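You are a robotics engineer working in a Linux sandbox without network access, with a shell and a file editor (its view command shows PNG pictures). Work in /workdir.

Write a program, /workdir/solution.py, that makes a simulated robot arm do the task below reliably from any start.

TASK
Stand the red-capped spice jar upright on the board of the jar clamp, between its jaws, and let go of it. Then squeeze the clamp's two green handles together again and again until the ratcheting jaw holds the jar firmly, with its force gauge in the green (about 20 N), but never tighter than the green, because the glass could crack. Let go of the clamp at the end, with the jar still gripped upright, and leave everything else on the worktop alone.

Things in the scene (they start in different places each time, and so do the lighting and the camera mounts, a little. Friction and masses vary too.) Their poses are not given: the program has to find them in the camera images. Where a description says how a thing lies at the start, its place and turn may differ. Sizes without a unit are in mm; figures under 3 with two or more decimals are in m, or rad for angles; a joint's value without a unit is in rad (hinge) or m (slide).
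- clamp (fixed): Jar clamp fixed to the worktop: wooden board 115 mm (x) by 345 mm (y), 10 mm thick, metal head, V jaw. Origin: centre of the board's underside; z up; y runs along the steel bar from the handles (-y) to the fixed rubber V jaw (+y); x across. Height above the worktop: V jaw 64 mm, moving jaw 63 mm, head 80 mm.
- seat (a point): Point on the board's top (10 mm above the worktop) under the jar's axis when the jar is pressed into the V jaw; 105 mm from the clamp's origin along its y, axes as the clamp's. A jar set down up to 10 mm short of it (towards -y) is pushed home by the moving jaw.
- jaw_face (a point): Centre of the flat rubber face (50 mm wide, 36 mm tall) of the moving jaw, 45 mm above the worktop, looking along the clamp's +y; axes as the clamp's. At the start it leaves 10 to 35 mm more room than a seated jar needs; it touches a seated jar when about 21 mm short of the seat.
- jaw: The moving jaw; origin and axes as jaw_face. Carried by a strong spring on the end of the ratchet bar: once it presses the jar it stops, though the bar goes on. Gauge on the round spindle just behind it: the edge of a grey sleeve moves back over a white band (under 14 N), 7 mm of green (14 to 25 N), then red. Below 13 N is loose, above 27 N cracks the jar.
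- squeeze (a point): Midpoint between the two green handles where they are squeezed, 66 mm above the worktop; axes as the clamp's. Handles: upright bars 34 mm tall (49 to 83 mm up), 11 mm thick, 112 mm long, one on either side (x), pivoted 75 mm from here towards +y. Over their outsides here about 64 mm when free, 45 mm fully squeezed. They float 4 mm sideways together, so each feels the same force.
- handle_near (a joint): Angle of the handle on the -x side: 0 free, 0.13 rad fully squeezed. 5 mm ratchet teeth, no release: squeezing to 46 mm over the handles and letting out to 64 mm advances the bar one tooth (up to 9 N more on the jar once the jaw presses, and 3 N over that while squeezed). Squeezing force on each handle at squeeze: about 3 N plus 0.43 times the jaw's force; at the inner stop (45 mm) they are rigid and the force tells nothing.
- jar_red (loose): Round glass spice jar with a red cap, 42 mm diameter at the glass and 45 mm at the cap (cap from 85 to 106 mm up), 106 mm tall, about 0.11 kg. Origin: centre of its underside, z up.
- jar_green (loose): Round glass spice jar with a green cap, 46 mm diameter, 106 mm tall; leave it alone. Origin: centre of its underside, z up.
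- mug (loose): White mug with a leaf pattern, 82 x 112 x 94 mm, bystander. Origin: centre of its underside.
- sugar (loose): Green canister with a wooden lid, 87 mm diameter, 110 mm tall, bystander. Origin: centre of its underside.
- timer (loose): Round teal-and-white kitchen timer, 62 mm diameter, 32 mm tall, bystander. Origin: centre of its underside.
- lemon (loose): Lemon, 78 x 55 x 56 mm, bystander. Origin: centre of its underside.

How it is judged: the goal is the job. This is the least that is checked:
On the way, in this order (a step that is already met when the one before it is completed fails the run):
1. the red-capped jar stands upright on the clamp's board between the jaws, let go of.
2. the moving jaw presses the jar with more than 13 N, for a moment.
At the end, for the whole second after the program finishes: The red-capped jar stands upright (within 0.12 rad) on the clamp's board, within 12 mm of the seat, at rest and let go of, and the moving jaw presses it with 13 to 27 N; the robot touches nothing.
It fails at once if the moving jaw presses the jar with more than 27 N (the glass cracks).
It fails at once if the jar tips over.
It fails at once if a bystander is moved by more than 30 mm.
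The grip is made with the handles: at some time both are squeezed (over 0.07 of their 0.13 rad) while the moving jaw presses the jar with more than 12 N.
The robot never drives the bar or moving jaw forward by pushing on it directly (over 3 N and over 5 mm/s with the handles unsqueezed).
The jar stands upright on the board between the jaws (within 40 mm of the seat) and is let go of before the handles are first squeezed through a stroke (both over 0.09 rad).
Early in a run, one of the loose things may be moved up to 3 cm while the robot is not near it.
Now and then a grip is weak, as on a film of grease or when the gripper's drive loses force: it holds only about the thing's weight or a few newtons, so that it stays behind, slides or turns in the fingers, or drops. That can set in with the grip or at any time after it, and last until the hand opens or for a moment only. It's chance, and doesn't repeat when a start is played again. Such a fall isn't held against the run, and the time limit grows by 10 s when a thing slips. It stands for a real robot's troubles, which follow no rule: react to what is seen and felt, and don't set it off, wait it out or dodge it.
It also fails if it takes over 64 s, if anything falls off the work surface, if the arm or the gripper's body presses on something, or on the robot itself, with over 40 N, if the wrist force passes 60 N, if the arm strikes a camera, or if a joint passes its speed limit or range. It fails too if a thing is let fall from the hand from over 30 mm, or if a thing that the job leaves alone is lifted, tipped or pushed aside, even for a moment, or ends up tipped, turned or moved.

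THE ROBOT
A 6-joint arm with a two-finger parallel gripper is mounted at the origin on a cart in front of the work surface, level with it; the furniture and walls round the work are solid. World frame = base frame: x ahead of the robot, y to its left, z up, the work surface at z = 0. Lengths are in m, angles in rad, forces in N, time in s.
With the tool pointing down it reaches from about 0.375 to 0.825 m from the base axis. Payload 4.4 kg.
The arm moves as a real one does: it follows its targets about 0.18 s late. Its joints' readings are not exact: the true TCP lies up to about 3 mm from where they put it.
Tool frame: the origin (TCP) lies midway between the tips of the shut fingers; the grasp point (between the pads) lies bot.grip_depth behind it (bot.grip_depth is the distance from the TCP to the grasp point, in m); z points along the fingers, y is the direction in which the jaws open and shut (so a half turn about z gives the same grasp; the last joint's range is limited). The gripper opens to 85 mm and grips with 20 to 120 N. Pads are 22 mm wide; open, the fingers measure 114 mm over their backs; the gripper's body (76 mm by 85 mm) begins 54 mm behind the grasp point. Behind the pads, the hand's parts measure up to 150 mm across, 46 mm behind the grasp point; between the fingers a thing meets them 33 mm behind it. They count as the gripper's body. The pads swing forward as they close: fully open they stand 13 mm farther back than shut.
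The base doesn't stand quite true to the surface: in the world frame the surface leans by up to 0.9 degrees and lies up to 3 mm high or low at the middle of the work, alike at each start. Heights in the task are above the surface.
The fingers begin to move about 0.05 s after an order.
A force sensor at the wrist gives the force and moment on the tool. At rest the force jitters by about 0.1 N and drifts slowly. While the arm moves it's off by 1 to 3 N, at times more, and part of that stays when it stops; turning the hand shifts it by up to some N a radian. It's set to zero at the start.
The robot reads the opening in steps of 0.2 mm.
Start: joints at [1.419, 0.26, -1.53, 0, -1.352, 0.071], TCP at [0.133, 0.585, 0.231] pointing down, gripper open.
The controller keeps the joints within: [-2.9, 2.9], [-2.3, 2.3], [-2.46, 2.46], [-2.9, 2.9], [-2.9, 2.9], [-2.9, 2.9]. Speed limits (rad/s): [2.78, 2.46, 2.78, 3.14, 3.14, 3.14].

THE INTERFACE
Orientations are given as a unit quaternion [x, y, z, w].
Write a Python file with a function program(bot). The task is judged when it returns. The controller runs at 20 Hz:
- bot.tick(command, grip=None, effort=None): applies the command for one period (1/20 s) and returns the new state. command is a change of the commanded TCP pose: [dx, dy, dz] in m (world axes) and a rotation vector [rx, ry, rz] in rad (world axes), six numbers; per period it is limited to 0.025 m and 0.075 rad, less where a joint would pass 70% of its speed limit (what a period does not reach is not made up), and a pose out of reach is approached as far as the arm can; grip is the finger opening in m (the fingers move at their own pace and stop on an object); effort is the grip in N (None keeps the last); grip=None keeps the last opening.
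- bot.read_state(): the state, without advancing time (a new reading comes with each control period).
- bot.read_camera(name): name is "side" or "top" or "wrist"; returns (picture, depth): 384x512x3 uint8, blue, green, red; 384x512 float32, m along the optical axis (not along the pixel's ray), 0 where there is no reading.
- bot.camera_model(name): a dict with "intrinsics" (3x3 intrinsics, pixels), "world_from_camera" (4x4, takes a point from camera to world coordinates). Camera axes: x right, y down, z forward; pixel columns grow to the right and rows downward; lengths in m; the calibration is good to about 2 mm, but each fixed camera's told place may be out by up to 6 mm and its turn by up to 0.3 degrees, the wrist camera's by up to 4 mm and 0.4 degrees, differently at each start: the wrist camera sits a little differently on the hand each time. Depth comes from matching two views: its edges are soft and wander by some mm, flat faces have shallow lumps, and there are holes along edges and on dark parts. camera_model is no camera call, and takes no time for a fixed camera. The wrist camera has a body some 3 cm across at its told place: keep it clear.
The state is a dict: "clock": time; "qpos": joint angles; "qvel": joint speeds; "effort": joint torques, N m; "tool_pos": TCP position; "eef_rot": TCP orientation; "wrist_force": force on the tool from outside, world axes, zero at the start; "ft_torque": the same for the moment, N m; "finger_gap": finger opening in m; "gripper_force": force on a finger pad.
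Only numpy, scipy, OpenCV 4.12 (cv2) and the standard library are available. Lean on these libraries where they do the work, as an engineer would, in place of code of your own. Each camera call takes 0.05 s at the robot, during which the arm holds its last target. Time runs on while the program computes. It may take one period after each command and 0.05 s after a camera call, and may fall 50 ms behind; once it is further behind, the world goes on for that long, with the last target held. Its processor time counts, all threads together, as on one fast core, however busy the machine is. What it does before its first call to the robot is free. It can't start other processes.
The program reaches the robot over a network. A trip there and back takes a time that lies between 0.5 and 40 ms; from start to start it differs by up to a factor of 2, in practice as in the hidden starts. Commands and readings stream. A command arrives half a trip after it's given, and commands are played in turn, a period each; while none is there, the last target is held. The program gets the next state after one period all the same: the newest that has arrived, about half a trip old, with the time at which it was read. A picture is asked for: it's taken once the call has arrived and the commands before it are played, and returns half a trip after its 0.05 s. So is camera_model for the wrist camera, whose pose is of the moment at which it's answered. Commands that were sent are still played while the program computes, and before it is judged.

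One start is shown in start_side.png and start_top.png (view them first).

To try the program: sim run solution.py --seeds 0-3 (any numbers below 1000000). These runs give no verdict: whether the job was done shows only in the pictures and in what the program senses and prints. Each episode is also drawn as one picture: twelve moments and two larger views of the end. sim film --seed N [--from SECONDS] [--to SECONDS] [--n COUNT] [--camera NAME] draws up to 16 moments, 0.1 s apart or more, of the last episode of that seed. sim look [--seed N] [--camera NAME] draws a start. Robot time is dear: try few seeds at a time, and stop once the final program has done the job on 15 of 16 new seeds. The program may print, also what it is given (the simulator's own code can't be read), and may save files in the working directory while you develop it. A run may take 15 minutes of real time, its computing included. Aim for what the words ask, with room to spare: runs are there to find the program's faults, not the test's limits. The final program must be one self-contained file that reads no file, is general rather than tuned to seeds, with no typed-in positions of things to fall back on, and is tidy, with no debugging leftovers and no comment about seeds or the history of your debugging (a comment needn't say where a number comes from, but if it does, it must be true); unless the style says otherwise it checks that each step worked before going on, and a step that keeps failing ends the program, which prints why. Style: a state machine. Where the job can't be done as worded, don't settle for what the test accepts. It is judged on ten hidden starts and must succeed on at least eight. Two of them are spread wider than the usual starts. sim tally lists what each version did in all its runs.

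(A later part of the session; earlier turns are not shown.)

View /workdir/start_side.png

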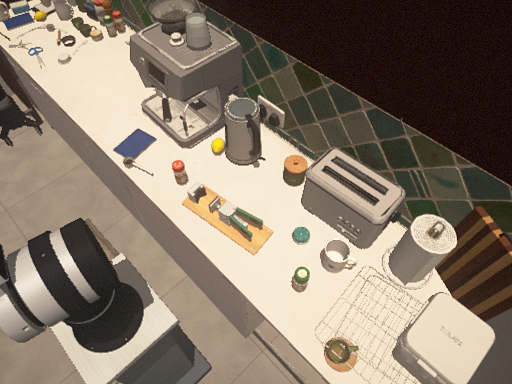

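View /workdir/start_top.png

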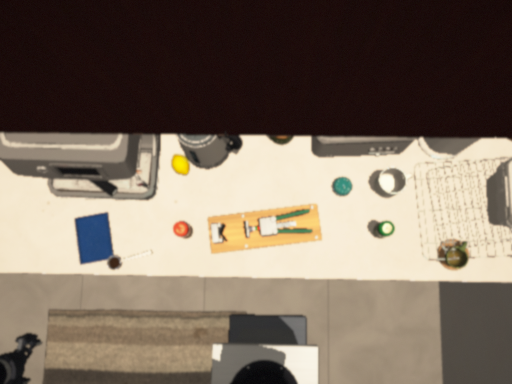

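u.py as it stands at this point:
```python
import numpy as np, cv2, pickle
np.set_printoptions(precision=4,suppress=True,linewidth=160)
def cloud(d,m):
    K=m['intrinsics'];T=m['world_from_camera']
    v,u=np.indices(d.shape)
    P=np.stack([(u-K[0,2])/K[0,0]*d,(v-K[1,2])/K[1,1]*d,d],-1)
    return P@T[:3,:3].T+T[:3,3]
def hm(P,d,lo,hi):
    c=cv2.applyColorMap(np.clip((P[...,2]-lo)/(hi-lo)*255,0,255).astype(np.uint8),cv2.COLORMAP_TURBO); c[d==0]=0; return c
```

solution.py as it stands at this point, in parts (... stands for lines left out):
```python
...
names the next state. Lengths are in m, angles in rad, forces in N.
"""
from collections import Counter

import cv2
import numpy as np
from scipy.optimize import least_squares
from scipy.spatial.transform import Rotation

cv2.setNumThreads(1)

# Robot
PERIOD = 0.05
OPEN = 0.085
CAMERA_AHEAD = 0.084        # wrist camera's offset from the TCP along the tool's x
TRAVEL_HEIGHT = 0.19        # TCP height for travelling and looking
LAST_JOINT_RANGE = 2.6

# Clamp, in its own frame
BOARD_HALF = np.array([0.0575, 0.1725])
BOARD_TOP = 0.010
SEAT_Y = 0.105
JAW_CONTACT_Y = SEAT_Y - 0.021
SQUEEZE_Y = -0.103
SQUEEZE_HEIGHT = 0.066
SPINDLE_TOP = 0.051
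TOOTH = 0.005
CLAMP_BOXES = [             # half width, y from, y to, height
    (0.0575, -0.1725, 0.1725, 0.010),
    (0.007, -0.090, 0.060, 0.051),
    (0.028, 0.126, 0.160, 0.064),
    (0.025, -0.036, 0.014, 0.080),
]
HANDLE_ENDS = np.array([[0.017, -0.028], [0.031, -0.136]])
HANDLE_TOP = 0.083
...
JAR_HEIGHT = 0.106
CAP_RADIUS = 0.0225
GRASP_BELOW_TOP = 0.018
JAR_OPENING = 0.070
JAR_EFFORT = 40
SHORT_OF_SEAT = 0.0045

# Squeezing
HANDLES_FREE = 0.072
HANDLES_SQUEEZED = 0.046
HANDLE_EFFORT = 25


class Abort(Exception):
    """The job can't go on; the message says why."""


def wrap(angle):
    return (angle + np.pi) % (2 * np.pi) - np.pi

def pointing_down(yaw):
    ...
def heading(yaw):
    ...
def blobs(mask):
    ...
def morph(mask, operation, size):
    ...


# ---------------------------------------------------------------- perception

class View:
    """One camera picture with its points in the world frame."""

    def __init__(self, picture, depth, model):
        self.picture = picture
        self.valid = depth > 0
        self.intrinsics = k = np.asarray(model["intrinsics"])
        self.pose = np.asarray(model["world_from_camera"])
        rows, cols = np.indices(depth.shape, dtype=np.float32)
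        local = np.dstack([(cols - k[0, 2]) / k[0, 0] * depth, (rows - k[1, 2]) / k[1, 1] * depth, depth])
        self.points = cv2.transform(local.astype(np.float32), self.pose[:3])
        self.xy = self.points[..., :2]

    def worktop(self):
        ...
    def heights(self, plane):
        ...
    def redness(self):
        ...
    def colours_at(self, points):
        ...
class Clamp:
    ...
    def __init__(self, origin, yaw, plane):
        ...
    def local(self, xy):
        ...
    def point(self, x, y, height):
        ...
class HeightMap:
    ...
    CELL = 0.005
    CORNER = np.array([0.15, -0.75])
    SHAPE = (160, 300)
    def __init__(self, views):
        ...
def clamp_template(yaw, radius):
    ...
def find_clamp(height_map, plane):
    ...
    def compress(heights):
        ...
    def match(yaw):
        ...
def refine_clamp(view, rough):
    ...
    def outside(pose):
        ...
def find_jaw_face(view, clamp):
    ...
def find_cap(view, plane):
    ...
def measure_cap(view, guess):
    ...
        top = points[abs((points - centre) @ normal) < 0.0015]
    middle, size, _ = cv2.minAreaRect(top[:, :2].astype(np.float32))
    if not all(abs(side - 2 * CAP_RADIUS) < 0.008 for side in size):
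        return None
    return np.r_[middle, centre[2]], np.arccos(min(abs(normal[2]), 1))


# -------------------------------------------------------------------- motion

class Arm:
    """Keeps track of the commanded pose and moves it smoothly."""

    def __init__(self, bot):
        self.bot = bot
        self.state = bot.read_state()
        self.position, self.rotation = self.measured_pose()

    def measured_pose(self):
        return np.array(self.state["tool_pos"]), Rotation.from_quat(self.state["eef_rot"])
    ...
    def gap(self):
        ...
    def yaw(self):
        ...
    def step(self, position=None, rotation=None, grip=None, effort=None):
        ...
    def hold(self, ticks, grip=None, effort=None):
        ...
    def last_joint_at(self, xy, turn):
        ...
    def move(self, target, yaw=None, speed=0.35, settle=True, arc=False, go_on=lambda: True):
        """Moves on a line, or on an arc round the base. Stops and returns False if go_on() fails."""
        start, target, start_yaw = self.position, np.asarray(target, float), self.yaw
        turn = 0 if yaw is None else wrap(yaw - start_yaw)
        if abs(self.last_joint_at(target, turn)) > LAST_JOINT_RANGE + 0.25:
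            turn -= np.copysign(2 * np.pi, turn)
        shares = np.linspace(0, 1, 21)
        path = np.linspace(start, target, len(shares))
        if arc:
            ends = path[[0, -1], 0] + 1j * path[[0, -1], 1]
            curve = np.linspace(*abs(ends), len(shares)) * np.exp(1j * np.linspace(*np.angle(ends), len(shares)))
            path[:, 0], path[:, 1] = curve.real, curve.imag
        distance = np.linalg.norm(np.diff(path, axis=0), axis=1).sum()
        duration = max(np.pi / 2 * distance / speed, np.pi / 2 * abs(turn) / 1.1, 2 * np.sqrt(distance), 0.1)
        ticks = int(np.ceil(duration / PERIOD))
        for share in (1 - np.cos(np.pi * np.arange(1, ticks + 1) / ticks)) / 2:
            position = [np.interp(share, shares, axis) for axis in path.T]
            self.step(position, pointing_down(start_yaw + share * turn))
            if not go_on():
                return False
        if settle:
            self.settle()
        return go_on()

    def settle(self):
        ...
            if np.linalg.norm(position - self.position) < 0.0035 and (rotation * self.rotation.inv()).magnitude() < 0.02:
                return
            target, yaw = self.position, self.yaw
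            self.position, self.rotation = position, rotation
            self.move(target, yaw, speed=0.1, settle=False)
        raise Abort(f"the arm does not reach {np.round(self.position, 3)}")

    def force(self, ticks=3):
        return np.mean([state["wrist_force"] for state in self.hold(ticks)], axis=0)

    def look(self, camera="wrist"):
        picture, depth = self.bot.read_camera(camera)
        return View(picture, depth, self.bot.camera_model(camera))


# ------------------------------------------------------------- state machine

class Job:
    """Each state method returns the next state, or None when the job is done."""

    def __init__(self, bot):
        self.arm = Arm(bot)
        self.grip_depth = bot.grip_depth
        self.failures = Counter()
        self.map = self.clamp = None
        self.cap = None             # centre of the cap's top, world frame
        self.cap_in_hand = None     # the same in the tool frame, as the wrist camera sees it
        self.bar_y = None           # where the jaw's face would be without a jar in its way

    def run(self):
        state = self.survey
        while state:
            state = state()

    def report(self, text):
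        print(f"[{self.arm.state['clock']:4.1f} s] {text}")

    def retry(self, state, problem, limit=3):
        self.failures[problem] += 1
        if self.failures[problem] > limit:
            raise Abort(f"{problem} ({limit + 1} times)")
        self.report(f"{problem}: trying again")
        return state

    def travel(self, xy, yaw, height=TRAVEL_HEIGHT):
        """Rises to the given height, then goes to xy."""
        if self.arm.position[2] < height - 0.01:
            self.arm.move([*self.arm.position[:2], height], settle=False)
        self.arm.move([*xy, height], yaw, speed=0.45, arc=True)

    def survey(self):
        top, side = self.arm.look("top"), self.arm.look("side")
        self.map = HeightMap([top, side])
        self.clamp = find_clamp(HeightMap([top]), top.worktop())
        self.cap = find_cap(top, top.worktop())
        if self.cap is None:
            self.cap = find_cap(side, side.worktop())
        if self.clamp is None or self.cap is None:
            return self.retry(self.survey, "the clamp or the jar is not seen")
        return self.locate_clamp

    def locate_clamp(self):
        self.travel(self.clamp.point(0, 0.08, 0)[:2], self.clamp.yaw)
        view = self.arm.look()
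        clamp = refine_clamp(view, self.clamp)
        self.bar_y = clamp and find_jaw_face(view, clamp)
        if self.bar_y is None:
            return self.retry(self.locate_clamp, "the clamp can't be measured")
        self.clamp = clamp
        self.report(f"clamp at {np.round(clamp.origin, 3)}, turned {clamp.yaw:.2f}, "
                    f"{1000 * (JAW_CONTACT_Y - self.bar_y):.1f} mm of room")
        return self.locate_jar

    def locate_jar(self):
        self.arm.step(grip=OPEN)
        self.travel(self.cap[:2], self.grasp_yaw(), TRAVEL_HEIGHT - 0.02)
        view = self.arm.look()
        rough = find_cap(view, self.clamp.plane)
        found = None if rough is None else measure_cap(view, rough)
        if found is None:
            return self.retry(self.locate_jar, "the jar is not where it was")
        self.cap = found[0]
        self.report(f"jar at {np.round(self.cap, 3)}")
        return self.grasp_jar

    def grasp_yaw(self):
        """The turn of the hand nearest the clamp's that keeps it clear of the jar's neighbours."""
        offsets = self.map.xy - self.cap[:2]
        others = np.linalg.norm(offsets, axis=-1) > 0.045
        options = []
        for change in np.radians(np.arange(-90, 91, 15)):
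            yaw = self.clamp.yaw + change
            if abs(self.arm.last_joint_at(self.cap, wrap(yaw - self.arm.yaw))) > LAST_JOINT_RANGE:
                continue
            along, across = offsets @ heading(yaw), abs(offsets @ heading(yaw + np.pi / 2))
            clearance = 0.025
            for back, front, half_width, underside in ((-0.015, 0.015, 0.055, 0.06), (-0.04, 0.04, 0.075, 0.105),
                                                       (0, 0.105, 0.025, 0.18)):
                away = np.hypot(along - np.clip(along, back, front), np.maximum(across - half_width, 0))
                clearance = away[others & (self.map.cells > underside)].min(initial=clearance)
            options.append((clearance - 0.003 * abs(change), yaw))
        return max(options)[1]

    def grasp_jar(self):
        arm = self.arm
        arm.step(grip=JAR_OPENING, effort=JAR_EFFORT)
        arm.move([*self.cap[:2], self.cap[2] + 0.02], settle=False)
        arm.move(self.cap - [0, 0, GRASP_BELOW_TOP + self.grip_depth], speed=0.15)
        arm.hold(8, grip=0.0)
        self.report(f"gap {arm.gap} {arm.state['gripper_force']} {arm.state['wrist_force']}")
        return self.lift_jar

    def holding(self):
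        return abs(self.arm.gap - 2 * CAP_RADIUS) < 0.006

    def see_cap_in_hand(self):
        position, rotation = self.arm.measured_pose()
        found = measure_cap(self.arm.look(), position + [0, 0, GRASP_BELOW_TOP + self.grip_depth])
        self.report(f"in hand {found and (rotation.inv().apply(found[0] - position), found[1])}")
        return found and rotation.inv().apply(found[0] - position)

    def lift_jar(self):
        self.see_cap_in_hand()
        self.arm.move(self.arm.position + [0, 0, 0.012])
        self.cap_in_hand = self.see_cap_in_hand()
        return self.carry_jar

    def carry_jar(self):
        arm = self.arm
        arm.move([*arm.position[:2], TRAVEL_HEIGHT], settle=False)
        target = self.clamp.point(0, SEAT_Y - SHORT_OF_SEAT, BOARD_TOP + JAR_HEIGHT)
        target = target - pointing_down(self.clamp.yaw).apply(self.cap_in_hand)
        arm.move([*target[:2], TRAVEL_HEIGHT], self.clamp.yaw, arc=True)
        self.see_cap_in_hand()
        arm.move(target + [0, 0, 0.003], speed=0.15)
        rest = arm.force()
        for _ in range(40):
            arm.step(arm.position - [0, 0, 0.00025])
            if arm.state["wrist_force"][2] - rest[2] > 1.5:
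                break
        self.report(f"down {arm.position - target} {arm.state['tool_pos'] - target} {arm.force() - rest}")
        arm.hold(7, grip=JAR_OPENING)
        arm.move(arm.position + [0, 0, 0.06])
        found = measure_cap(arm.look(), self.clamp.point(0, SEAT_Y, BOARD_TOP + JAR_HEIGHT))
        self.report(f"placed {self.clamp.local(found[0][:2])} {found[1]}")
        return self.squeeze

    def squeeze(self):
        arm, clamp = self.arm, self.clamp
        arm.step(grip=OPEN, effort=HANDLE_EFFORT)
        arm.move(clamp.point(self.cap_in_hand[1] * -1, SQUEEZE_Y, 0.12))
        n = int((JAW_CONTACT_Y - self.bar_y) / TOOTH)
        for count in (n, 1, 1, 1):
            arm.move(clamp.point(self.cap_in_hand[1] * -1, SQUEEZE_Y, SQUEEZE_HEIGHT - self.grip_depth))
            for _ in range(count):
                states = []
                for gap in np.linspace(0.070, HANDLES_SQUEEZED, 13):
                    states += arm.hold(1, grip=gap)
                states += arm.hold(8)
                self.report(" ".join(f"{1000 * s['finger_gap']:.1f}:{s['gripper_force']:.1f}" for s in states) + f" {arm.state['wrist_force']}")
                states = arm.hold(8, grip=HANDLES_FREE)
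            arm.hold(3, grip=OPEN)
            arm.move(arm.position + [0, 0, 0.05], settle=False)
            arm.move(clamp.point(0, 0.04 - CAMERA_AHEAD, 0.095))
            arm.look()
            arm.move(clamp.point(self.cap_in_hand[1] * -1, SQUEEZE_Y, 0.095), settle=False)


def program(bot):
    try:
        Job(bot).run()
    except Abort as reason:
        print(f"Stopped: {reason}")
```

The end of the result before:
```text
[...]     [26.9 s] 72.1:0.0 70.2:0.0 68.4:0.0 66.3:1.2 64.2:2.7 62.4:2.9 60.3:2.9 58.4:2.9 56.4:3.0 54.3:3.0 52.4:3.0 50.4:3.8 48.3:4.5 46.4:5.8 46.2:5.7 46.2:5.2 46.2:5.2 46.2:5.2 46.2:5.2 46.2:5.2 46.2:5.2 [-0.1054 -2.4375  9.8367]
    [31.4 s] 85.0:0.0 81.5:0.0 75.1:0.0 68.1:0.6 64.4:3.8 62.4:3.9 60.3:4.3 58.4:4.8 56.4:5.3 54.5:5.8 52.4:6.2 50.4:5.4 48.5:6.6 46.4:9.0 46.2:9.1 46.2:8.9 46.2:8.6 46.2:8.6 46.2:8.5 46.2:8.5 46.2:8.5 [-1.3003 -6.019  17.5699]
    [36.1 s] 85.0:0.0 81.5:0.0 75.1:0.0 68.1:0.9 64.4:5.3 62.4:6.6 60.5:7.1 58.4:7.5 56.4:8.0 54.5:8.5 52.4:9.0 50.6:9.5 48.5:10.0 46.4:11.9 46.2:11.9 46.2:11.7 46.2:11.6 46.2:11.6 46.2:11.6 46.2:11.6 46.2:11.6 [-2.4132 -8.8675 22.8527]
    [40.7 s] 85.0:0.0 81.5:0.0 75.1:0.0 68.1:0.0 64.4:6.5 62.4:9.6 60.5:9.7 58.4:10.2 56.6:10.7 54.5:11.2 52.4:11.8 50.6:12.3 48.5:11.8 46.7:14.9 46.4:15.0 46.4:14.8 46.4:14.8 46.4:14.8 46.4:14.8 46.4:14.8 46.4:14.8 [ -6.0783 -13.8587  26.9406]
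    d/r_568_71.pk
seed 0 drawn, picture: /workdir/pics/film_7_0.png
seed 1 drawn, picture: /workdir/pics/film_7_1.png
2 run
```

```bash
cd /workdir; cat > t2.py <<'E'
from u import *
from solution import *
rows=[];rows2=[]
for f in ('r_477_-38','r_568_71'):
    o=pickle.load(open(f'd/{f}.pk','rb')); c=Clamp(*o['clamp'])
    r=[];r2=[]
    for n,s,p in o['pics'][-4:]:
        v=View(*p); x,y=np.meshgrid(np.arange(-.02,.02,.0001),np.arange(.09,.02,-.0001))
        r.append(np.clip(v.colours_at(c.point(x,y,SPINDLE_TOP))*2,0,255).astype(np.uint8)); r2.append(p[0])
    rows.append(np.hstack(r)); rows2.append(np.hstack([p[2][0] for p in o['pics'][3:5]+o['pics'][7:8]+o['pics'][-1:]]))
    t0=(11.0,12.3) if f[2]=='4' else (13.5,14.8)
    for s,g in o['log']:
        if t0[0]<s['clock']<t0[1] or (f[2]=='5' and 7.4<s['clock']<8.3): print(round(s['clock'],2),s['tool_pos'],s['wrist_force'],s['finger_gap'],round(s['gripper_force'],1))
cv2.imwrite('m.png',np.vstack(rows));cv2.imwrite('m2.png',np.vstack(rows2))
E
python3 t2.py
```

View /workdir/m.png

View /workdir/m2.png

```text
11.01 [0.506  0.0582 0.0831] [ 0.0791  0.102  -1.1594] 0.043428 40.8
11.06 [0.506  0.0582 0.0831] [ 0.1276 -0.0098 -1.1757] 0.043428 40.8
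11.11 [0.506  0.0582 0.0831] [-0.0353  0.0727 -1.2299] 0.043428 40.8
11.16 [0.5061 0.0582 0.0831] [-0.1264  0.139  -1.1896] 0.043428 40.8
11.21 [0.5062 0.0583 0.0831] [-0.0313  0.1957 -1.3236] 0.043428 40.8
11.26 [0.5063 0.0583 0.0831] [-0.1074 -0.0853 -1.1769] 0.043428 40.8
11.31 [0.5065 0.0583 0.0831] [-0.109  -0.0365 -1.2769] 0.043428 40.8
11.36 [0.5066 0.0583 0.0831] [ 0.0993  0.0816 -1.0438] 0.043428 40.8
11.41 [0.5065 0.0583 0.0829] [ 0.1388 -0.1481 -1.4096] 0.043428 40.8
11.46 [0.5062 0.0583 0.0826] [ 0.1515 -0.0607 -1.4493] 0.043428 40.8
11.51 [0.506  0.0582 0.0823] [-0.0419  0.0624 -1.5763] 0.043428 40.8
11.56 [0.506  0.0582 0.0821] [-0.0975  0.0345 -1.1974] 0.043428 40.8
11.61 [0.506  0.0582 0.0819] [-0.0715  0.0478 -1.1758] 0.043428 40.8
11.66 [0.506  0.0582 0.0815] [ 0.0803 -0.0445 -1.0127] 0.043428 40.8
11.71 [0.5059 0.0582 0.0811] [ 0.0582  0.0093 -1.1316] 0.043428 40.8
11.76 [0.5059 0.0582 0.0806] [ 0.1342 -0.0867 -1.1325] 0.043428 40.8
11.81 [0.506  0.0582 0.0803] [ 1.0199 -1.0762 27.7592] 0.043428 43.0
11.86 [0.5061 0.0582 0.0802] [ 0.2569 -1.5718 41.8204] 0.043428 43.9
11.91 [0.5062 0.0582 0.0802] [-0.5901 -1.7285 41.9442] 0.043428 43.9
11.96 [0.5062 0.0582 0.0802] [-1.1492 -1.7513 42.0282] 0.043428 43.9
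12.01 [0.5062 0.0582 0.0802] [-1.6306 -1.8907 42.0856] 0.043428 43.9
12.06 [0.5061 0.0582 0.0799] [-0.3588 -0.0762 -1.0502] 0.047124 0.0
12.11 [0.5062 0.0583 0.0797] [0.3766 0.1581 0.198 ] 0.054285 0.0
12.16 [0.5061 0.0582 0.0794] [0.3112 0.2317 0.0707] 0.061446 0.0
12.21 [0.5059 0.0582 0.0792] [ 0.0837 -0.006   0.2838] 0.068607 0.0
12.26 [0.5058 0.0582 0.079 ] [0.1491 0.3202 0.0273] 0.069993 0.0
7.44 [ 0.4657 -0.2927  0.0711] [0.0838 0.4418 0.2281] 0.069993 0.0
7.49 [ 0.4654 -0.2926  0.0704] [0.1721 0.2979 0.0904] 0.069993 0.0
7.54 [ 0.4652 -0.2926  0.0701] [-0.0049  0.343   0.0955] 0.069993 0.0
7.59 [ 0.4647 -0.2924  0.07  ] [-0.0198  0.3782 -0.0792] 0.069993 0.0
7.64 [ 0.4645 -0.2923  0.07  ] [ 0.1722  0.3137 -0.1509] 0.066528 0.0
7.69 [ 0.4644 -0.2923  0.07  ] [ 0.2904  0.2563 -0.0675] 0.059367 0.0
7.74 [ 0.4644 -0.2923  0.07  ] [1.3132 0.0863 1.5664] 0.051975 0.4
7.79 [ 0.4644 -0.2923  0.07  ] [-0.9781  0.3208  2.8889] 0.044352 2.7
7.84 [ 0.4644 -0.2925  0.0701] [-0.6355  3.074  19.7392] 0.043659 39.3
7.89 [ 0.4644 -0.2925  0.0701] [-0.2725  3.3512 20.3324] 0.043659 39.3
7.94 [ 0.4644 -0.2925  0.0701] [-0.2449  3.312  20.3047] 0.043659 39.3
8.07 [ 0.4644 -0.2925  0.0701] [-0.2548  3.3409 20.3359] 0.043659 39.3
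8.12 [ 0.4644 -0.2925  0.0701] [-0.1778  3.3242 20.3126] 0.043659 39.3
8.18 [ 0.4642 -0.2924  0.0701] [ 5.0589  1.7367 16.3818] 0.043659 39.3
8.22 [ 0.4638 -0.2922  0.0701] [ 4.1336 -0.9562 12.3658] 0.043659 39.1
8.28 [ 0.4625 -0.2915  0.0704] [-0.0001  0.3058 -1.2532] 0.043659 40.7
13.53 [0.5734 0.172  0.0795] [ 0.386   0.4382 -1.0139] 0.043659 40.8
13.58 [0.5735 0.1721 0.0795] [ 0.2323  0.3222 -1.0139] 0.043659 40.8
13.63 [0.5736 0.1721 0.0795] [ 0.3877  0.2657 -1.1192] 0.043659 40.8
13.68 [0.5737 0.1722 0.0795] [ 0.5072  0.341  -1.1696] 0.043659 40.8
13.73 [0.5737 0.1722 0.0795] [ 0.4645  0.2355 -0.9613] 0.043659 40.8
13.78 [0.5736 0.1725 0.0794] [ 0.3478  0.3438 -1.2271] 0.043659 40.8
13.83 [0.5736 0.1726 0.0794] [ 0.6066  0.2417 -1.327 ] 0.043659 40.8
13.88 [0.5737 0.1726 0.0794] [ 0.5261  0.2713 -1.248 ] 0.043659 40.8
13.93 [0.5738 0.1726 0.0794] [ 0.3896  0.4472 -1.2785] 0.043659 40.8
13.98 [0.5739 0.1727 0.0794] [ 0.3999  0.4769 -1.1054] 0.043659 40.8
14.03 [0.5741 0.1727 0.0794] [ 0.6685  0.5136 -1.0842] 0.043659 40.8
14.08 [0.5739 0.1727 0.0792] [ 0.6025  0.4376 -1.0994] 0.043659 40.8
14.13 [0.5737 0.1726 0.0788] [ 0.3316  0.4059 -1.2642] 0.043659 40.8
14.18 [0.5735 0.1725 0.0786] [ 0.6595  0.2693 -1.0244] 0.043659 40.8
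14.23 [0.5735 0.1725 0.0784] [ 0.4385  0.3982 -0.929 ] 0.043659 40.8
14.28 [0.5735 0.1725 0.0782] [ 0.3768  0.4659 -0.936 ] 0.043659 40.8
14.33 [0.5735 0.1725 0.0778] [0.2132 0.4913 1.4698] 0.043659 41.0
14.38 [0.5736 0.1725 0.0776] [-1.2377  2.2512 34.2564] 0.043659 43.5
14.43 [0.5736 0.1725 0.0776] [-2.0707  2.3379 44.3226] 0.043659 44.3
14.48 [0.5737 0.1726 0.0776] [-2.8539  2.2543 44.6236] 0.043659 44.4
14.53 [0.5737 0.1726 0.0776] [-3.2368  2.0415 44.9452] 0.043659 44.4
14.58 [0.5735 0.1725 0.0772] [-0.803   0.0688 -1.7086] 0.047124 0.0
14.63 [0.5737 0.1726 0.077 ] [ 0.2423  0.1493 -0.3536] 0.054285 0.0
14.68 [0.5736 0.1725 0.0767] [ 0.2577  0.3937 -0.0766] 0.061677 0.0
14.73 [0.5734 0.1725 0.0763] [0.2134 0.4574 0.2134] 0.068607 0.0
14.78 [0.5733 0.1724 0.0761] [0.421  0.2562 0.0519] 0.069993 0.0
```

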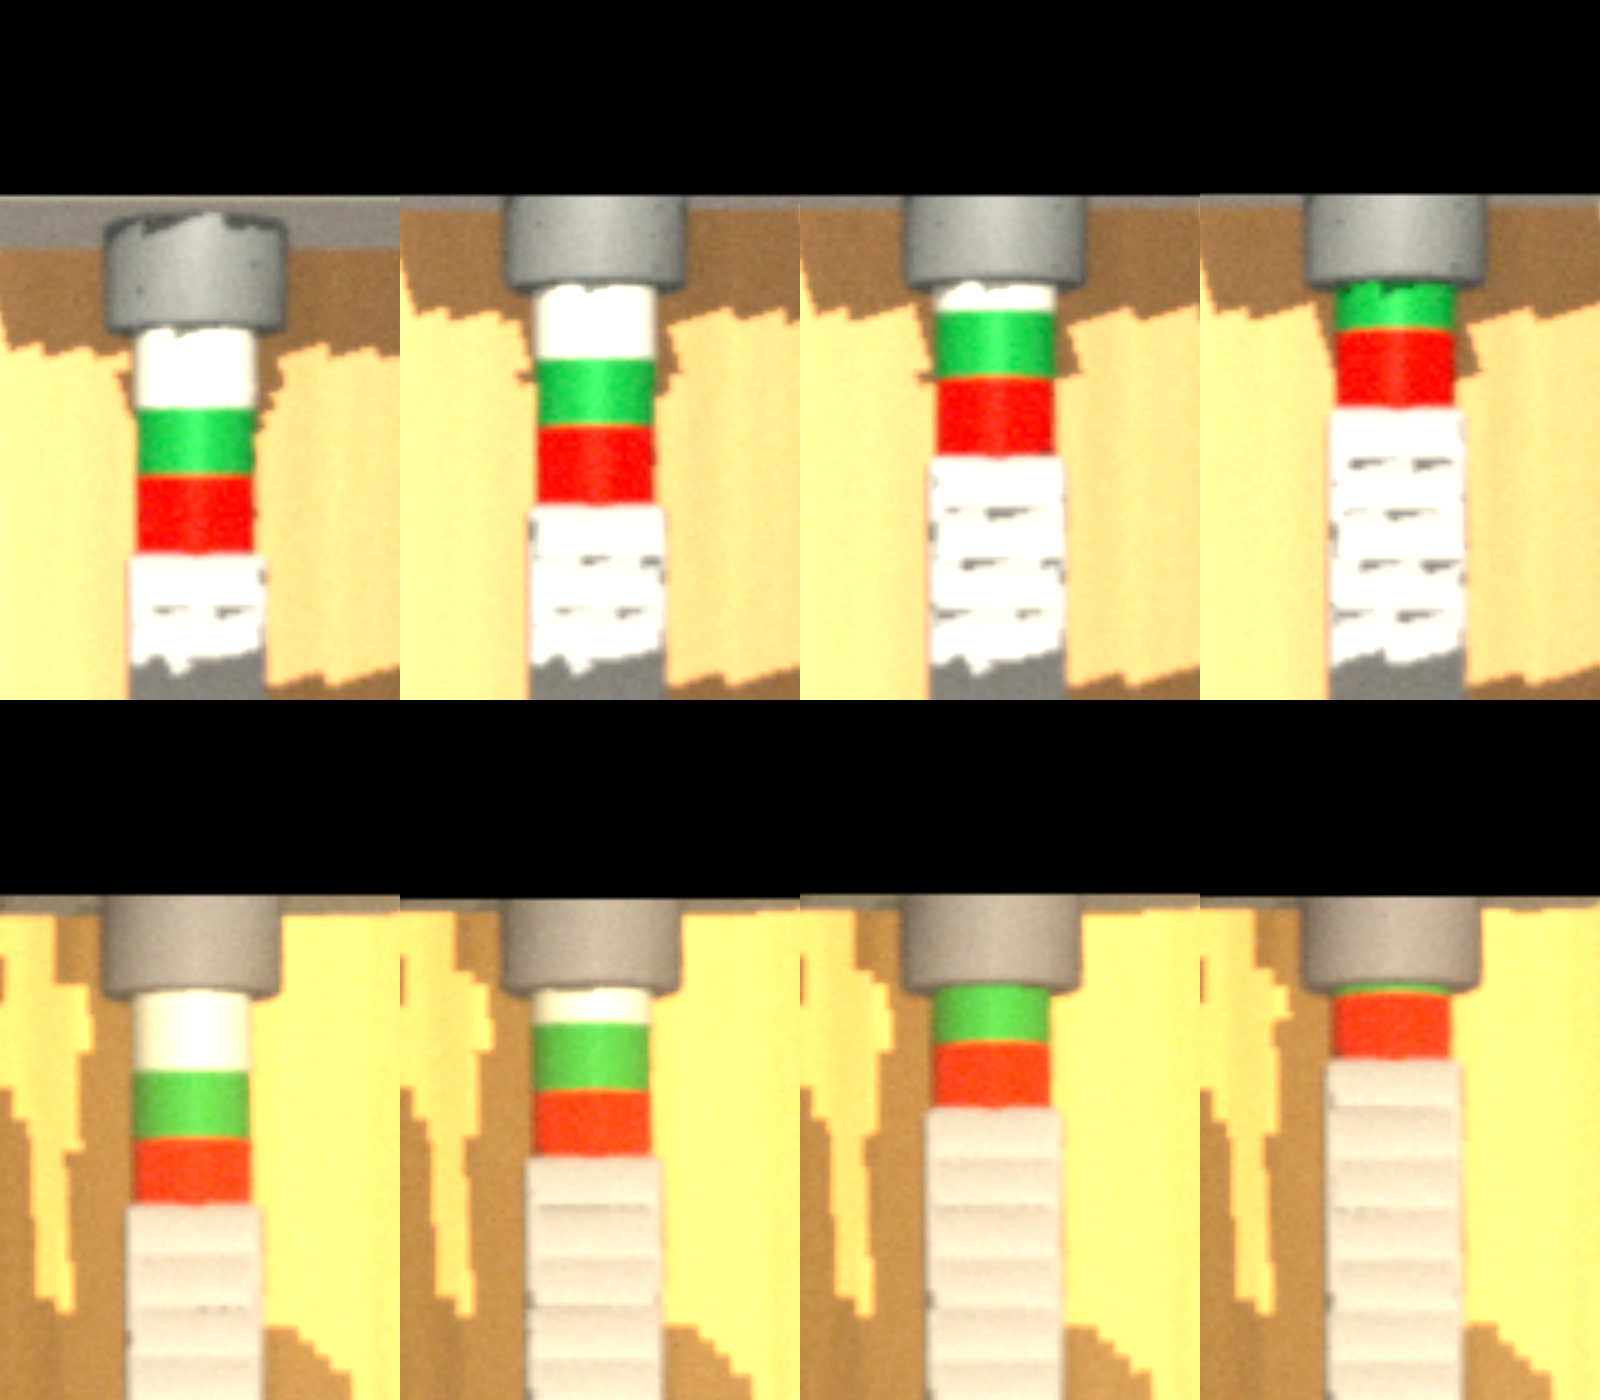

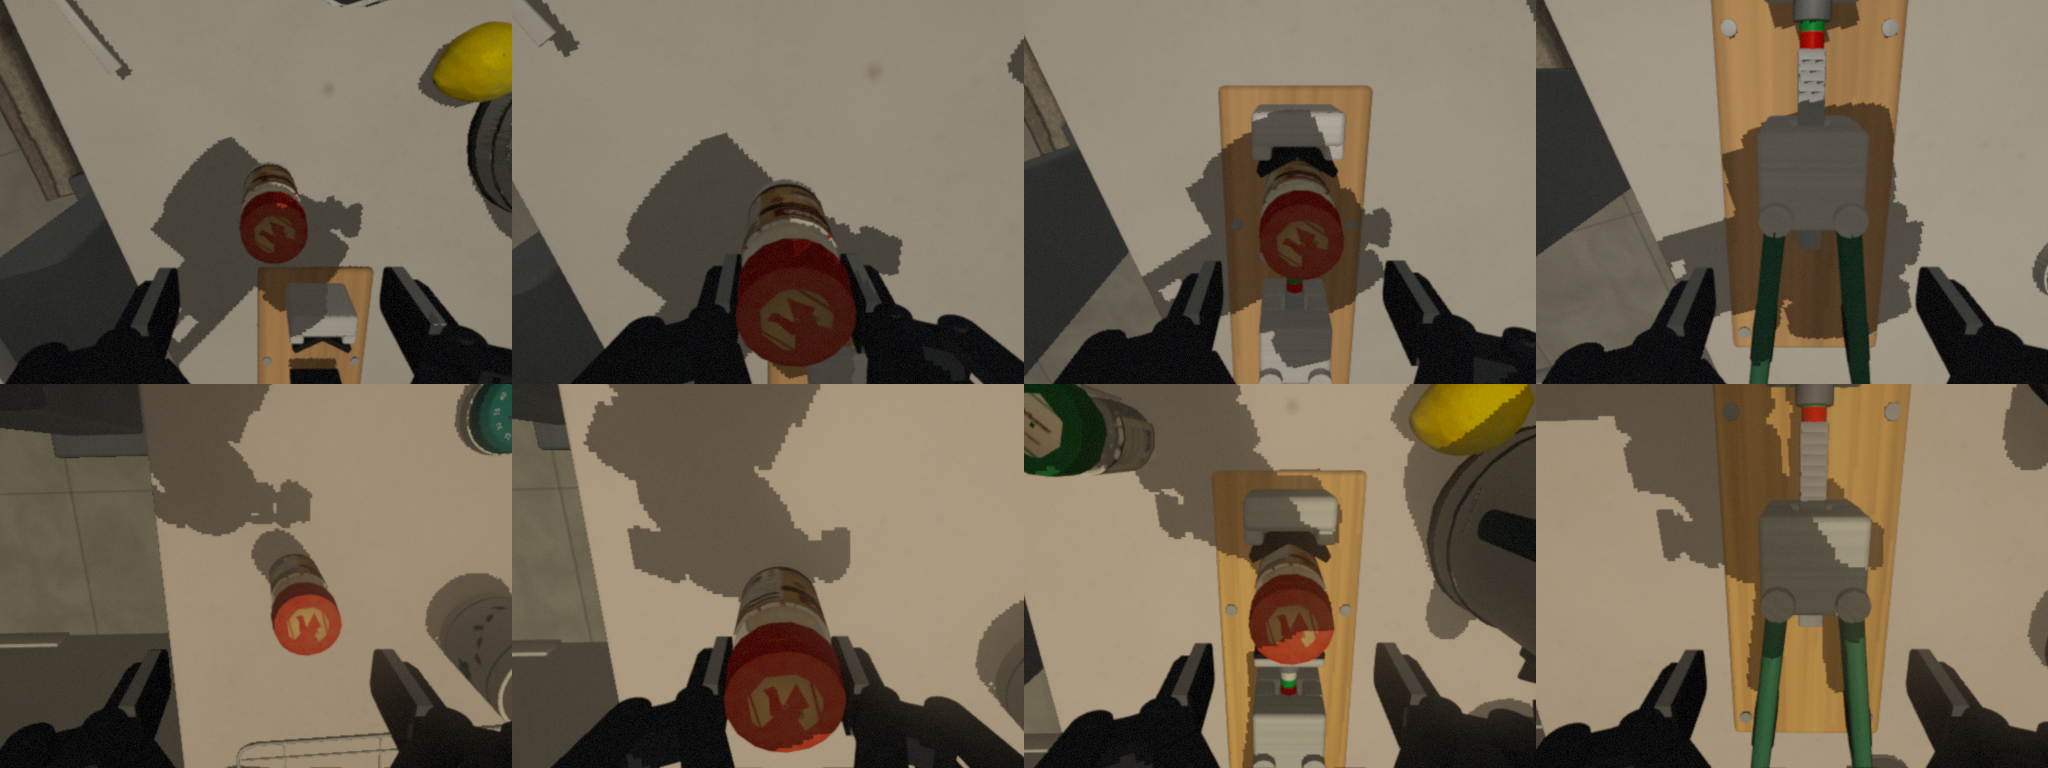

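```bash
cd /workdir; python3 - <<'E'
s=open('solution.py').read()
def between(a,b,new):
    global s
    i=s.index(a); j=s.index(b,i) if b else len(s); s=s[:i]+new+s[j:]
between("# Robot\n","# Clamp, in",'''# Robot
PERIOD = 0.05
OPEN = 0.085
CAMERA_AHEAD = 0.084        # wrist camera's offset from the TCP along the tool's x
TRAVEL_HEIGHT = 0.19        # TCP height for travelling and looking
INNER_RADIUS = 0.44         # paths bend round the base at this distance
LAST_JOINT_RANGE = 2.6
HAND_BOXES = [              # tool x from, x to, half width in y, underside above the TCP
    (-0.015, 0.015, 0.055, -0.01),      # fingers
    (-0.040, 0.040, 0.075, 0.045),      # linkage and body
    (0.0, 0.105, 0.025, 0.11),          # camera
]

''')
between("# Jar\n","class Abort",'''# Gauge and ratchet
GREEN_FROM, GREEN_TO = 14.0, 25.0
GREEN_LENGTH = 0.0067
SPRING = (GREEN_TO - GREEN_FROM) / GREEN_LENGTH
RED_BEHIND_FACE = 0.0375    # from the jaw's face to where red begins, spring relaxed
WORTH_READING = 11.0        # from this estimated force on, the gauge decides

# Jar
JAR_HEIGHT = 0.106
CAP_RADIUS = 0.0225
GRASP_BELOW_TOP = 0.021
JAR_OPENING = 0.066
JAR_EFFORT = 25
SHORT_OF_SEAT = 0.0045

# Finger openings on the handles
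HANDLES_FREE = 0.072
FULL_STROKE = 0.046
SHORT_STROKE = 0.0475       # still takes a tooth, with less overshoot of the force
HANDLE_EFFORT = 25


''')
between("# -------------------------------------------------------------------- motion","class Arm",'''def gauge_reading(view, clamp):
    """The force the gauge shows (GREEN_FROM at least) and the y where red begins, or None."""
    ys = np.arange(0.016, 0.071, 0.0001)
    strip = clamp.point(np.linspace(-0.002, 0.002, 9), ys[:, None], SPINDLE_TOP)
    blue, green, red = view.colours_at(strip).mean(axis=1).T
    reddish = np.flatnonzero(red > 1.8 * np.maximum(green, blue) + 10)
    if not 40 < len(reddish) < 110 or reddish[-1] > len(ys) - 30:
        return None
    tint, edge = green - red, reddish[-1]
    peak = edge + np.argmax(tint[edge:edge + 60])
    in_red, in_green, beyond = np.median(tint[edge - 30:edge - 10]), tint[peak], tint[peak:].min()
    start = edge - 20 + np.argmax(tint[edge - 20:] > (in_red + in_green) / 2)
    length = 0.0
    if green[peak] > 1.15 * red[peak]:
        in_green = np.median(tint[start:][tint[start:] > (in_green + beyond) / 2])
        end = peak + np.argmax(tint[peak:] < (in_green + beyond) / 2)
        length = ys[end] - ys[start]
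    return max(GREEN_TO - SPRING * length, GREEN_FROM), ys[start]


def finger_offset(view, position, rotation):
    """How far off the tool's axis the wrist camera sees the middle of the open fingers, or None."""
    x, y, z = rotation.inv().apply(view.points[view.valid] - position).T
    pads = (abs(x) < 0.007) & (z > -0.042) & (z < -0.018) & (abs(abs(y) - OPEN / 2) < 0.01)
    sides = y[pads & (y > 0)], y[pads & (y < 0)]
    return np.mean([np.median(side) for side in sides]) if min(map(len, sides)) > 30 else None


# -------------------------------------------------------------------- motion

''')
s=s.replace('''        self.position, self.rotation = self.measured_pose()

''','''        self.position, self.rotation = self.measured_pose()
        self.camera_offset = 0.0    # error of the wrist camera's told place along the tool's y

''',1)
between("    def move(","        ticks = int(",'''    def move(self, target, yaw=None, speed=0.4, settle=True, go_on=lambda: True):
        """Moves to target with the tool pointing down. Stops and returns False if go_on() fails."""
        start_yaw = self.yaw
        turn = 0 if yaw is None else wrap(yaw - start_yaw)
        if abs(self.last_joint_at(target, turn)) > LAST_JOINT_RANGE + 0.25:
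            turn -= np.copysign(2 * np.pi, turn)
        shares = np.linspace(0, 1, 21)
        path = np.linspace(self.position, target, len(shares))
        radii = np.linalg.norm(path[:, :2], axis=1, keepdims=True)
        path[:, :2] *= np.maximum(min(INNER_RADIUS, radii[0, 0], radii[-1, 0]) / radii, 1)
        distance = np.linalg.norm(np.diff(path, axis=0), axis=1).max() / shares[1]
        duration = max(np.pi / 2 * distance / speed, np.pi / 2 * abs(turn) / 1.1, 2 * np.sqrt(distance), 0.1)
''')
between("    def force(self","# ------------------------------------------------------------- state",'''    def force(self, ticks=2):
        return np.mean([state["wrist_force"] for state in self.hold(ticks)], axis=0)

    def descend(self, target, speed=0.15):
        """A move that backs off and returns False if the hand runs into something."""
        rest = self.state["wrist_force"]
        if self.move(target, speed=speed, go_on=lambda: np.linalg.norm(self.state["wrist_force"] - rest) < 8):
            return True
        self.step([*self.position[:2], min(self.state["tool_pos"][2], self.position[2] + 0.02)])
        self.move(self.position + [0, 0, 0.03])
        return False

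    def look(self, camera="wrist"):
        picture, depth = self.bot.read_camera(camera)
        model = self.bot.camera_model(camera)
        pose = np.array(model["world_from_camera"])
        if camera == "wrist":
            pose[:3, 3] -= self.rotation.apply([0, self.camera_offset, 0])
        return View(picture, depth, model["intrinsics"], pose)


''')
s=s.replace('''picture, depth, model):''','''picture, depth, intrinsics, pose):''').replace('np.asarray(model["intrinsics"])','np.asarray(intrinsics)').replace('self.pose = np.asarray(model["world_from_camera"])','self.pose = pose')
between("class Job:","def program",'''class Job:
    """Each state method returns the next state, or None when the job is done."""

    def __init__(self, bot):
        self.arm = Arm(bot)
        self.grasp_depth = GRASP_BELOW_TOP + bot.grip_depth     # from the cap's top down to the TCP
        self.handle_height = SQUEEZE_HEIGHT - bot.grip_depth
        self.failures = Counter()
        self.map = self.clamp = None
        self.cap = None             # centre of the cap's top where the jar last stood
        self.cap_in_hand = None     # centre of the cap's top in the tool frame
        self.bar_y = None           # where the jaw's face would be without a jar in its way
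        self.stroke = FULL_STROKE
        self.strokes = 0

    def run(self):
        state = self.survey
        while state:
            state = state()

    # Helpers

    def report(self, text):
        print(f"[{self.arm.state['clock']:4.1f} s] {text}")

    def retry(self, state, problem, limit=3):
        self.failures[problem] += 1
        if self.failures[problem] > limit:
            raise Abort(f"{problem} ({limit + 1} times)")
        self.report(f"{problem}: trying again")
        return state

    def travel(self, xy, yaw, height=TRAVEL_HEIGHT):
        """Rises to the given height, then goes to xy."""
        if self.arm.position[2] < height - 0.01:
            self.arm.move([*self.arm.position[:2], height], settle=False)
        self.arm.move([*xy, height], yaw, speed=0.45)

    def clear_yaw(self, cap, most=90):
        """The hand's turn nearest the clamp's that keeps it clear of the neighbours of a jar at cap."""
        offsets = self.map.xy - cap[:2]
        nearby = np.linalg.norm(offsets, axis=-1) < 0.15
        offsets, heights = offsets[nearby], self.map.cells[nearby] - (cap[2] - self.grasp_depth)
        options = []
        for change in np.radians(np.arange(-most, most + 1, 15)):
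            yaw = self.clamp.yaw + change
            along, across = offsets @ heading(yaw), abs(offsets @ heading(yaw + np.pi / 2))
            clearance = 0.02
            for back, front, half_width, underside in HAND_BOXES:
                away = np.hypot(along - np.clip(along, back, front), np.maximum(across - half_width, 0))
                clearance = away[heights > underside].min(initial=clearance)
            in_range = abs(self.arm.last_joint_at(cap, wrap(yaw - self.arm.yaw))) < LAST_JOINT_RANGE
            options.append((in_range, clearance - 0.006 * abs(change), yaw))
        return max(options)[2]

    def holding(self):
        return abs(self.arm.gap - 2 * CAP_RADIUS) < 0.006

    def gripping(self):
        return self.holding() and self.arm.state["gripper_force"] > JAR_EFFORT / 2

    def cap_shift(self):
        """Measures the cap in the hand; returns how far it has moved there, None if it has gone."""
        position, rotation = self.arm.measured_pose()
        found = measure_cap(self.arm.look(), position + rotation.apply(self.cap_in_hand))
        if found is None or not self.holding():
            return None
        before, self.cap_in_hand = self.cap_in_hand, rotation.inv().apply(found[0] - position)
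        return np.linalg.norm(self.cap_in_hand - before)

    def stand_jar(self, cap):
        """Lowers the held jar until it touches down with its cap near cap; False if it meets something early."""
        arm = self.arm
        target = cap - arm.rotation.apply(self.cap_in_hand)
        if not arm.descend(target + [0, 0, 0.0025]):
            return False
        rest = arm.force()[2]
        while arm.position[2] > target[2] - 0.004 and arm.state["wrist_force"][2] < rest + 0.8:
            arm.step(arm.position - [0, 0, 0.00015])
        arm.step(arm.position + [0, 0, 0.0005])
        return True

    def let_go(self):
        self.arm.hold(6, grip=JAR_OPENING)

    def view_jar_in_clamp(self):
        """The cap's place in the clamp's frame if the jar stands upright on the board, else None."""
        expected = self.clamp.point(0, SEAT_Y, BOARD_TOP + JAR_HEIGHT)
        found = measure_cap(self.arm.look(), expected)
        if found is None or abs(found[0][2] - expected[2]) > 0.005 or found[1] > 0.08:
            return None
        return self.clamp.local(found[0][:2]) - [0, SEAT_Y]

    def counted_force(self):
        return SPRING * (self.bar_y - JAW_CONTACT_Y)

    # States

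    def survey(self):
        top, side = self.arm.look("top"), self.arm.look("side")
        self.clamp = find_clamp(HeightMap([top]), top.worktop())
        self.cap = find_cap(top, top.worktop())
        if self.cap is None:
            self.cap = find_cap(side, side.worktop())
        if self.clamp is None or self.cap is None:
            return self.retry(self.survey, "the clamp or the jar is not seen")
        self.map = HeightMap([top, side])
        self.map.cells[np.linalg.norm(self.map.xy - self.cap[:2], axis=-1) < 0.045] = 0
        return self.centre_camera

    def centre_camera(self):
        offset = finger_offset(self.arm.look(), *self.arm.measured_pose())
        if offset is None:
            return self.retry(self.centre_camera, "the wrist camera does not see the fingers")
        self.arm.camera_offset = offset
        return self.locate_clamp

    def locate_clamp(self):
        self.travel(self.clamp.point(0, 0.08, 0)[:2], self.clamp.yaw)
        view = self.arm.look()
        clamp = refine_clamp(view, self.clamp)
        self.bar_y = clamp and find_jaw_face(view, clamp)
        if self.bar_y is None:
            return self.retry(self.locate_clamp, "the clamp can't be measured")
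        self.clamp = clamp
        self.report(f"clamp at {np.round(clamp.origin, 3)}, turned {clamp.yaw:.2f}, "
                    f"{1000 * (JAW_CONTACT_Y - self.bar_y):.1f} mm of room")
        return self.locate_jar

    def locate_jar(self):
        self.travel(self.cap[:2], self.clear_yaw(self.cap), TRAVEL_HEIGHT - 0.015)
        view = self.arm.look()
        rough = find_cap(view, self.clamp.plane)
        found = None if rough is None else measure_cap(view, rough)
        if found is None or found[1] > 0.15:
            return self.retry(self.search_jar, "the jar does not stand where it was")
        self.cap = found[0]
        self.report(f"jar at {np.round(self.cap, 3)}")
        return self.grasp_jar

    def search_jar(self):
        self.arm.step(grip=OPEN)
        self.travel(self.arm.position[:2], self.arm.yaw)
        for camera in ("wrist", "side", "top"):
            cap = find_cap(self.arm.look(camera), self.clamp.plane)
            if cap is not None:
                self.cap = cap
                return self.locate_jar
        return self.retry(self.search_jar, "no standing jar is seen")

    def grasp_jar(self):
        arm = self.arm
        arm.step(grip=JAR_OPENING, effort=JAR_EFFORT)
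        arm.move(self.cap + [0, 0, 0.015], self.clear_yaw(self.cap))
        found = measure_cap(arm.look(), self.cap)
        if found is None or np.linalg.norm(found[0] - self.cap) > 0.004:
            return self.retry(self.locate_jar, "the jar has moved")
        self.cap = found[0]
        if not arm.descend(self.cap - [0, 0, self.grasp_depth]):
            return self.retry(self.locate_jar, "the hand met something beside the jar")
        for gap in np.linspace(0.056, 0.040, 7):
            arm.step(grip=gap)
        arm.hold(4, grip=0.03)
        self.cap_in_hand = np.array([0, 0, -self.grasp_depth])
        if not self.gripping() or self.cap_shift() is None:
            self.let_go()
            return self.retry(self.locate_jar, "the fingers have no grip on the jar")
        return self.lift_jar

    def lift_jar(self):
        """Lifts a little to prove the grip, then high enough to clear what lies on the way to the seat."""
        arm = self.arm
        way = np.linspace(self.cap[:2], self.clamp.point(0, SEAT_Y, 0)[:2], 30)
        on_way = cdist(self.map.xy.reshape(-1, 2), way).min(axis=1) < 0.055
        highest = np.clip(self.map.cells.ravel()[on_way].max(), 0.064, 0.125)
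        carry_height = self.clamp.point(0, SEAT_Y, highest + 0.02 + JAR_HEIGHT - self.grasp_depth)[2]
        for height in (arm.position[2] + 0.012, carry_height):
            gripped = arm.move([*arm.position[:2], height], speed=0.2, go_on=self.gripping)
            shift = self.cap_shift()
            if shift is None:
                return self.retry(self.search_jar, "the jar slipped out of the hand")
            if not gripped or shift > 0.003:
                return self.retry(self.put_back, "the jar slips in the fingers")
        return self.carry_jar

    def put_back(self):
        self.stand_jar(self.cap)
        self.let_go()
        return self.locate_jar

    def carry_jar(self):
        arm = self.arm
        cap = self.clamp.point(0, SEAT_Y - SHORT_OF_SEAT, BOARD_TOP + JAR_HEIGHT)
        yaw = self.clear_yaw(cap, most=45)
        above = (cap - pointing_down(yaw).apply(self.cap_in_hand))[:2]
        arm.move([*above, arm.position[2]], yaw, speed=0.35, go_on=self.holding)
        if self.cap_shift() is None:
            return self.retry(self.search_jar, "the jar slipped out of the hand")
        self.cap = cap
        return self.set_down

    def set_down(self):
        if not self.stand_jar(self.cap):
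            if self.cap_shift() is None:
                return self.retry(self.search_jar, "the jar slipped out of the hand")
            return self.retry(self.set_down, "the jar met something on its way down")
        self.let_go()
        return self.check_placing

    def check_placing(self):
        self.arm.move([*self.arm.position[:2], self.cap[2] + 0.02])
        off = self.view_jar_in_clamp()
        if off is None or abs(off[0]) > 0.005 or not -0.010 < off[1] < 0.003:
            return self.retry(self.search_jar, "the jar does not stand at the seat")
        self.report(f"jar stands {np.round(1000 * off, 1)} mm from the seat")
        return self.take_handles

    def take_handles(self):
        arm = self.arm
        arm.step(grip=OPEN, effort=HANDLE_EFFORT)
        target = self.clamp.point(0, SQUEEZE_Y, self.handle_height)
        arm.move([*target[:2], arm.position[2]], self.clamp.yaw, settle=False)
        arm.move(self.clamp.point(0, SQUEEZE_Y, HANDLE_TOP + 0.005), settle=False)
        if not arm.descend(target):
            return self.retry(self.take_handles, "the fingers met something at the handles")
        arm.hold(2, grip=HANDLES_FREE)
        return self.squeeze

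    def squeeze(self):
        """One stroke of the handles. It is counted as a tooth even if it falls short, which errs on the safe side."""
        arm = self.arm
        narrowest, pad_forces = arm.gap, []
        for gap in np.r_[np.linspace(0.067, self.stroke, 10), [self.stroke] * 5]:
            arm.step(grip=gap)
            narrowest = min(narrowest, arm.gap)
            pad_forces.append(arm.state["gripper_force"])
            # Handles that spring back must not be closed again: that could take a second tooth.
            if arm.gap > narrowest + 0.003 or np.linalg.norm(arm.state["wrist_force"]) > 45:
                break
        pad_force = np.mean(pad_forces[-2:])
        complete = arm.gap < self.stroke + 0.001 and pad_force > 1.5
        felt = (pad_force - 3) / 0.43 - 3
        self.bar_y += TOOTH
        self.strokes += 1
        self.report(f"stroke {self.strokes}: to {1000 * narrowest:.1f} mm, jaw force felt {max(felt, 0):.1f} N, "
                    f"by tooth count {max(self.counted_force(), 0):.1f} N")
        arm.hold(6, grip=HANDLES_FREE if complete else OPEN)
        if self.strokes > 20:
            raise Abort("the clamp does not tighten")
        tight = self.stroke == SHORT_STROKE or max(felt, self.counted_force()) > WORTH_READING
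        state = self.read_gauge if tight else self.squeeze
        return state if complete else self.retry(state, "the stroke fell short", limit=5)

    def read_gauge(self):
        arm = self.arm
        arm.step(grip=OPEN)
        over_gauge = self.clamp.point(0, 0.055 - CAMERA_AHEAD, HANDLE_TOP + 0.012)
        arm.move([*arm.position[:2], over_gauge[2]], settle=False)
        arm.move(over_gauge)
        reading = gauge_reading(arm.look(), self.clamp)
        if reading is None:
            return self.retry(self.read_gauge, "the gauge can't be read")
        shown, red_y = reading
        previous_y, self.bar_y = self.bar_y - TOOTH, red_y + RED_BEHIND_FACE
        by_bar = self.counted_force()
        self.report(f"gauge shows {shown:.1f} N{'' if shown > GREEN_FROM else ' or less'}, "
                    f"the bar's place gives {by_bar:.1f} N")
        if abs(shown - max(by_bar, GREEN_FROM)) > 5:
            return self.retry(self.read_gauge, "the gauge and the bar's place disagree")
        if shown >= GREEN_TO:
            raise Abort("the gauge is past the green, and the ratchet has no release")
        if shown > GREEN_FROM + 1.5 or (shown > GREEN_FROM + 0.4 and by_bar > GREEN_FROM - 1):
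            return self.withdraw
        advanced = self.bar_y > previous_y + TOOTH / 2
        self.stroke = SHORT_STROKE if advanced and by_bar > WORTH_READING else FULL_STROKE
        return self.take_handles

    def withdraw(self):
        self.travel(self.clamp.point(0, 0.05, 0)[:2], self.clamp.yaw, TRAVEL_HEIGHT - 0.03)
        off = self.view_jar_in_clamp()
        if off is None or np.linalg.norm(off) > 0.008:
            return self.retry(self.withdraw, "the jar is not seen upright in the V jaw")
        self.report(f"done: the jar is clamped {1000 * np.linalg.norm(off):.1f} mm from the seat")
        return None


''')
s=s.replace("from scipy.spatial.transform","from scipy.spatial.distance import cdist\nfrom scipy.spatial.transform")
open('solution.py','w').write(s)
E
cat > t3.py <<'E'
from u import *
from solution import *
V=lambda p:View(p[0],p[1],p[2]['intrinsics'],p[2]['world_from_camera'])
if __name__=='__main__':
  for f in ('r_477_-38','r_568_71'):
    o=pickle.load(open(f'd/{f}.pk','rb')); c=Clamp(*o['clamp'])
    for n,s,p in o['pics'][-4:]: 
        r=gauge_reading(V(p),c);print(r,SPRING*(r[1]+RED_BEHIND_FACE-JAW_CONTACT_Y), finger_offset(V(p),s['tool_pos'],Rotation.from_quat(s['eef_rot'])))
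  for f in ('p0_0','p0_1'):
    o=pickle.load(open(f'd/{f}.pk','rb'));s=o['s'];print(finger_offset(V(o['wrist']),s['tool_pos'],Rotation.from_quat(s['eef_rot'])))
E
python3 t3.py
```

```text
(np.float64(14.00000000000006), np.float64(0.04259999999999984)) -6.402985074627117 0.0006274840962011245
(np.float64(14.328358208955294), np.float64(0.04769999999999981)) 1.9701492537310352 0.0006154623164082267
(np.float64(14.16417910447769), np.float64(0.05249999999999978)) 9.85074626865636 0.0005740562877160106
(np.float64(17.776119402985117), np.float64(0.057299999999999754)) 17.731343283581687 0.0005952236234815396
(np.float64(14.164179104477677), np.float64(0.046399999999999816)) -0.16417910447791284 -0.0033587154899482503
(np.float64(14.000000000000073), np.float64(0.05119999999999979)) 7.716417910447412 -0.003352472129338903
(np.float64(15.805970149253787), np.float64(0.05599999999999976)) 15.597014925372738 -0.0033579799978079652
(np.float64(23.194029850746286), np.float64(0.06079999999999973)) 23.477611940298065 -0.0033523567362431124
-0.0033458083980761194
0.0006088505435114834
```

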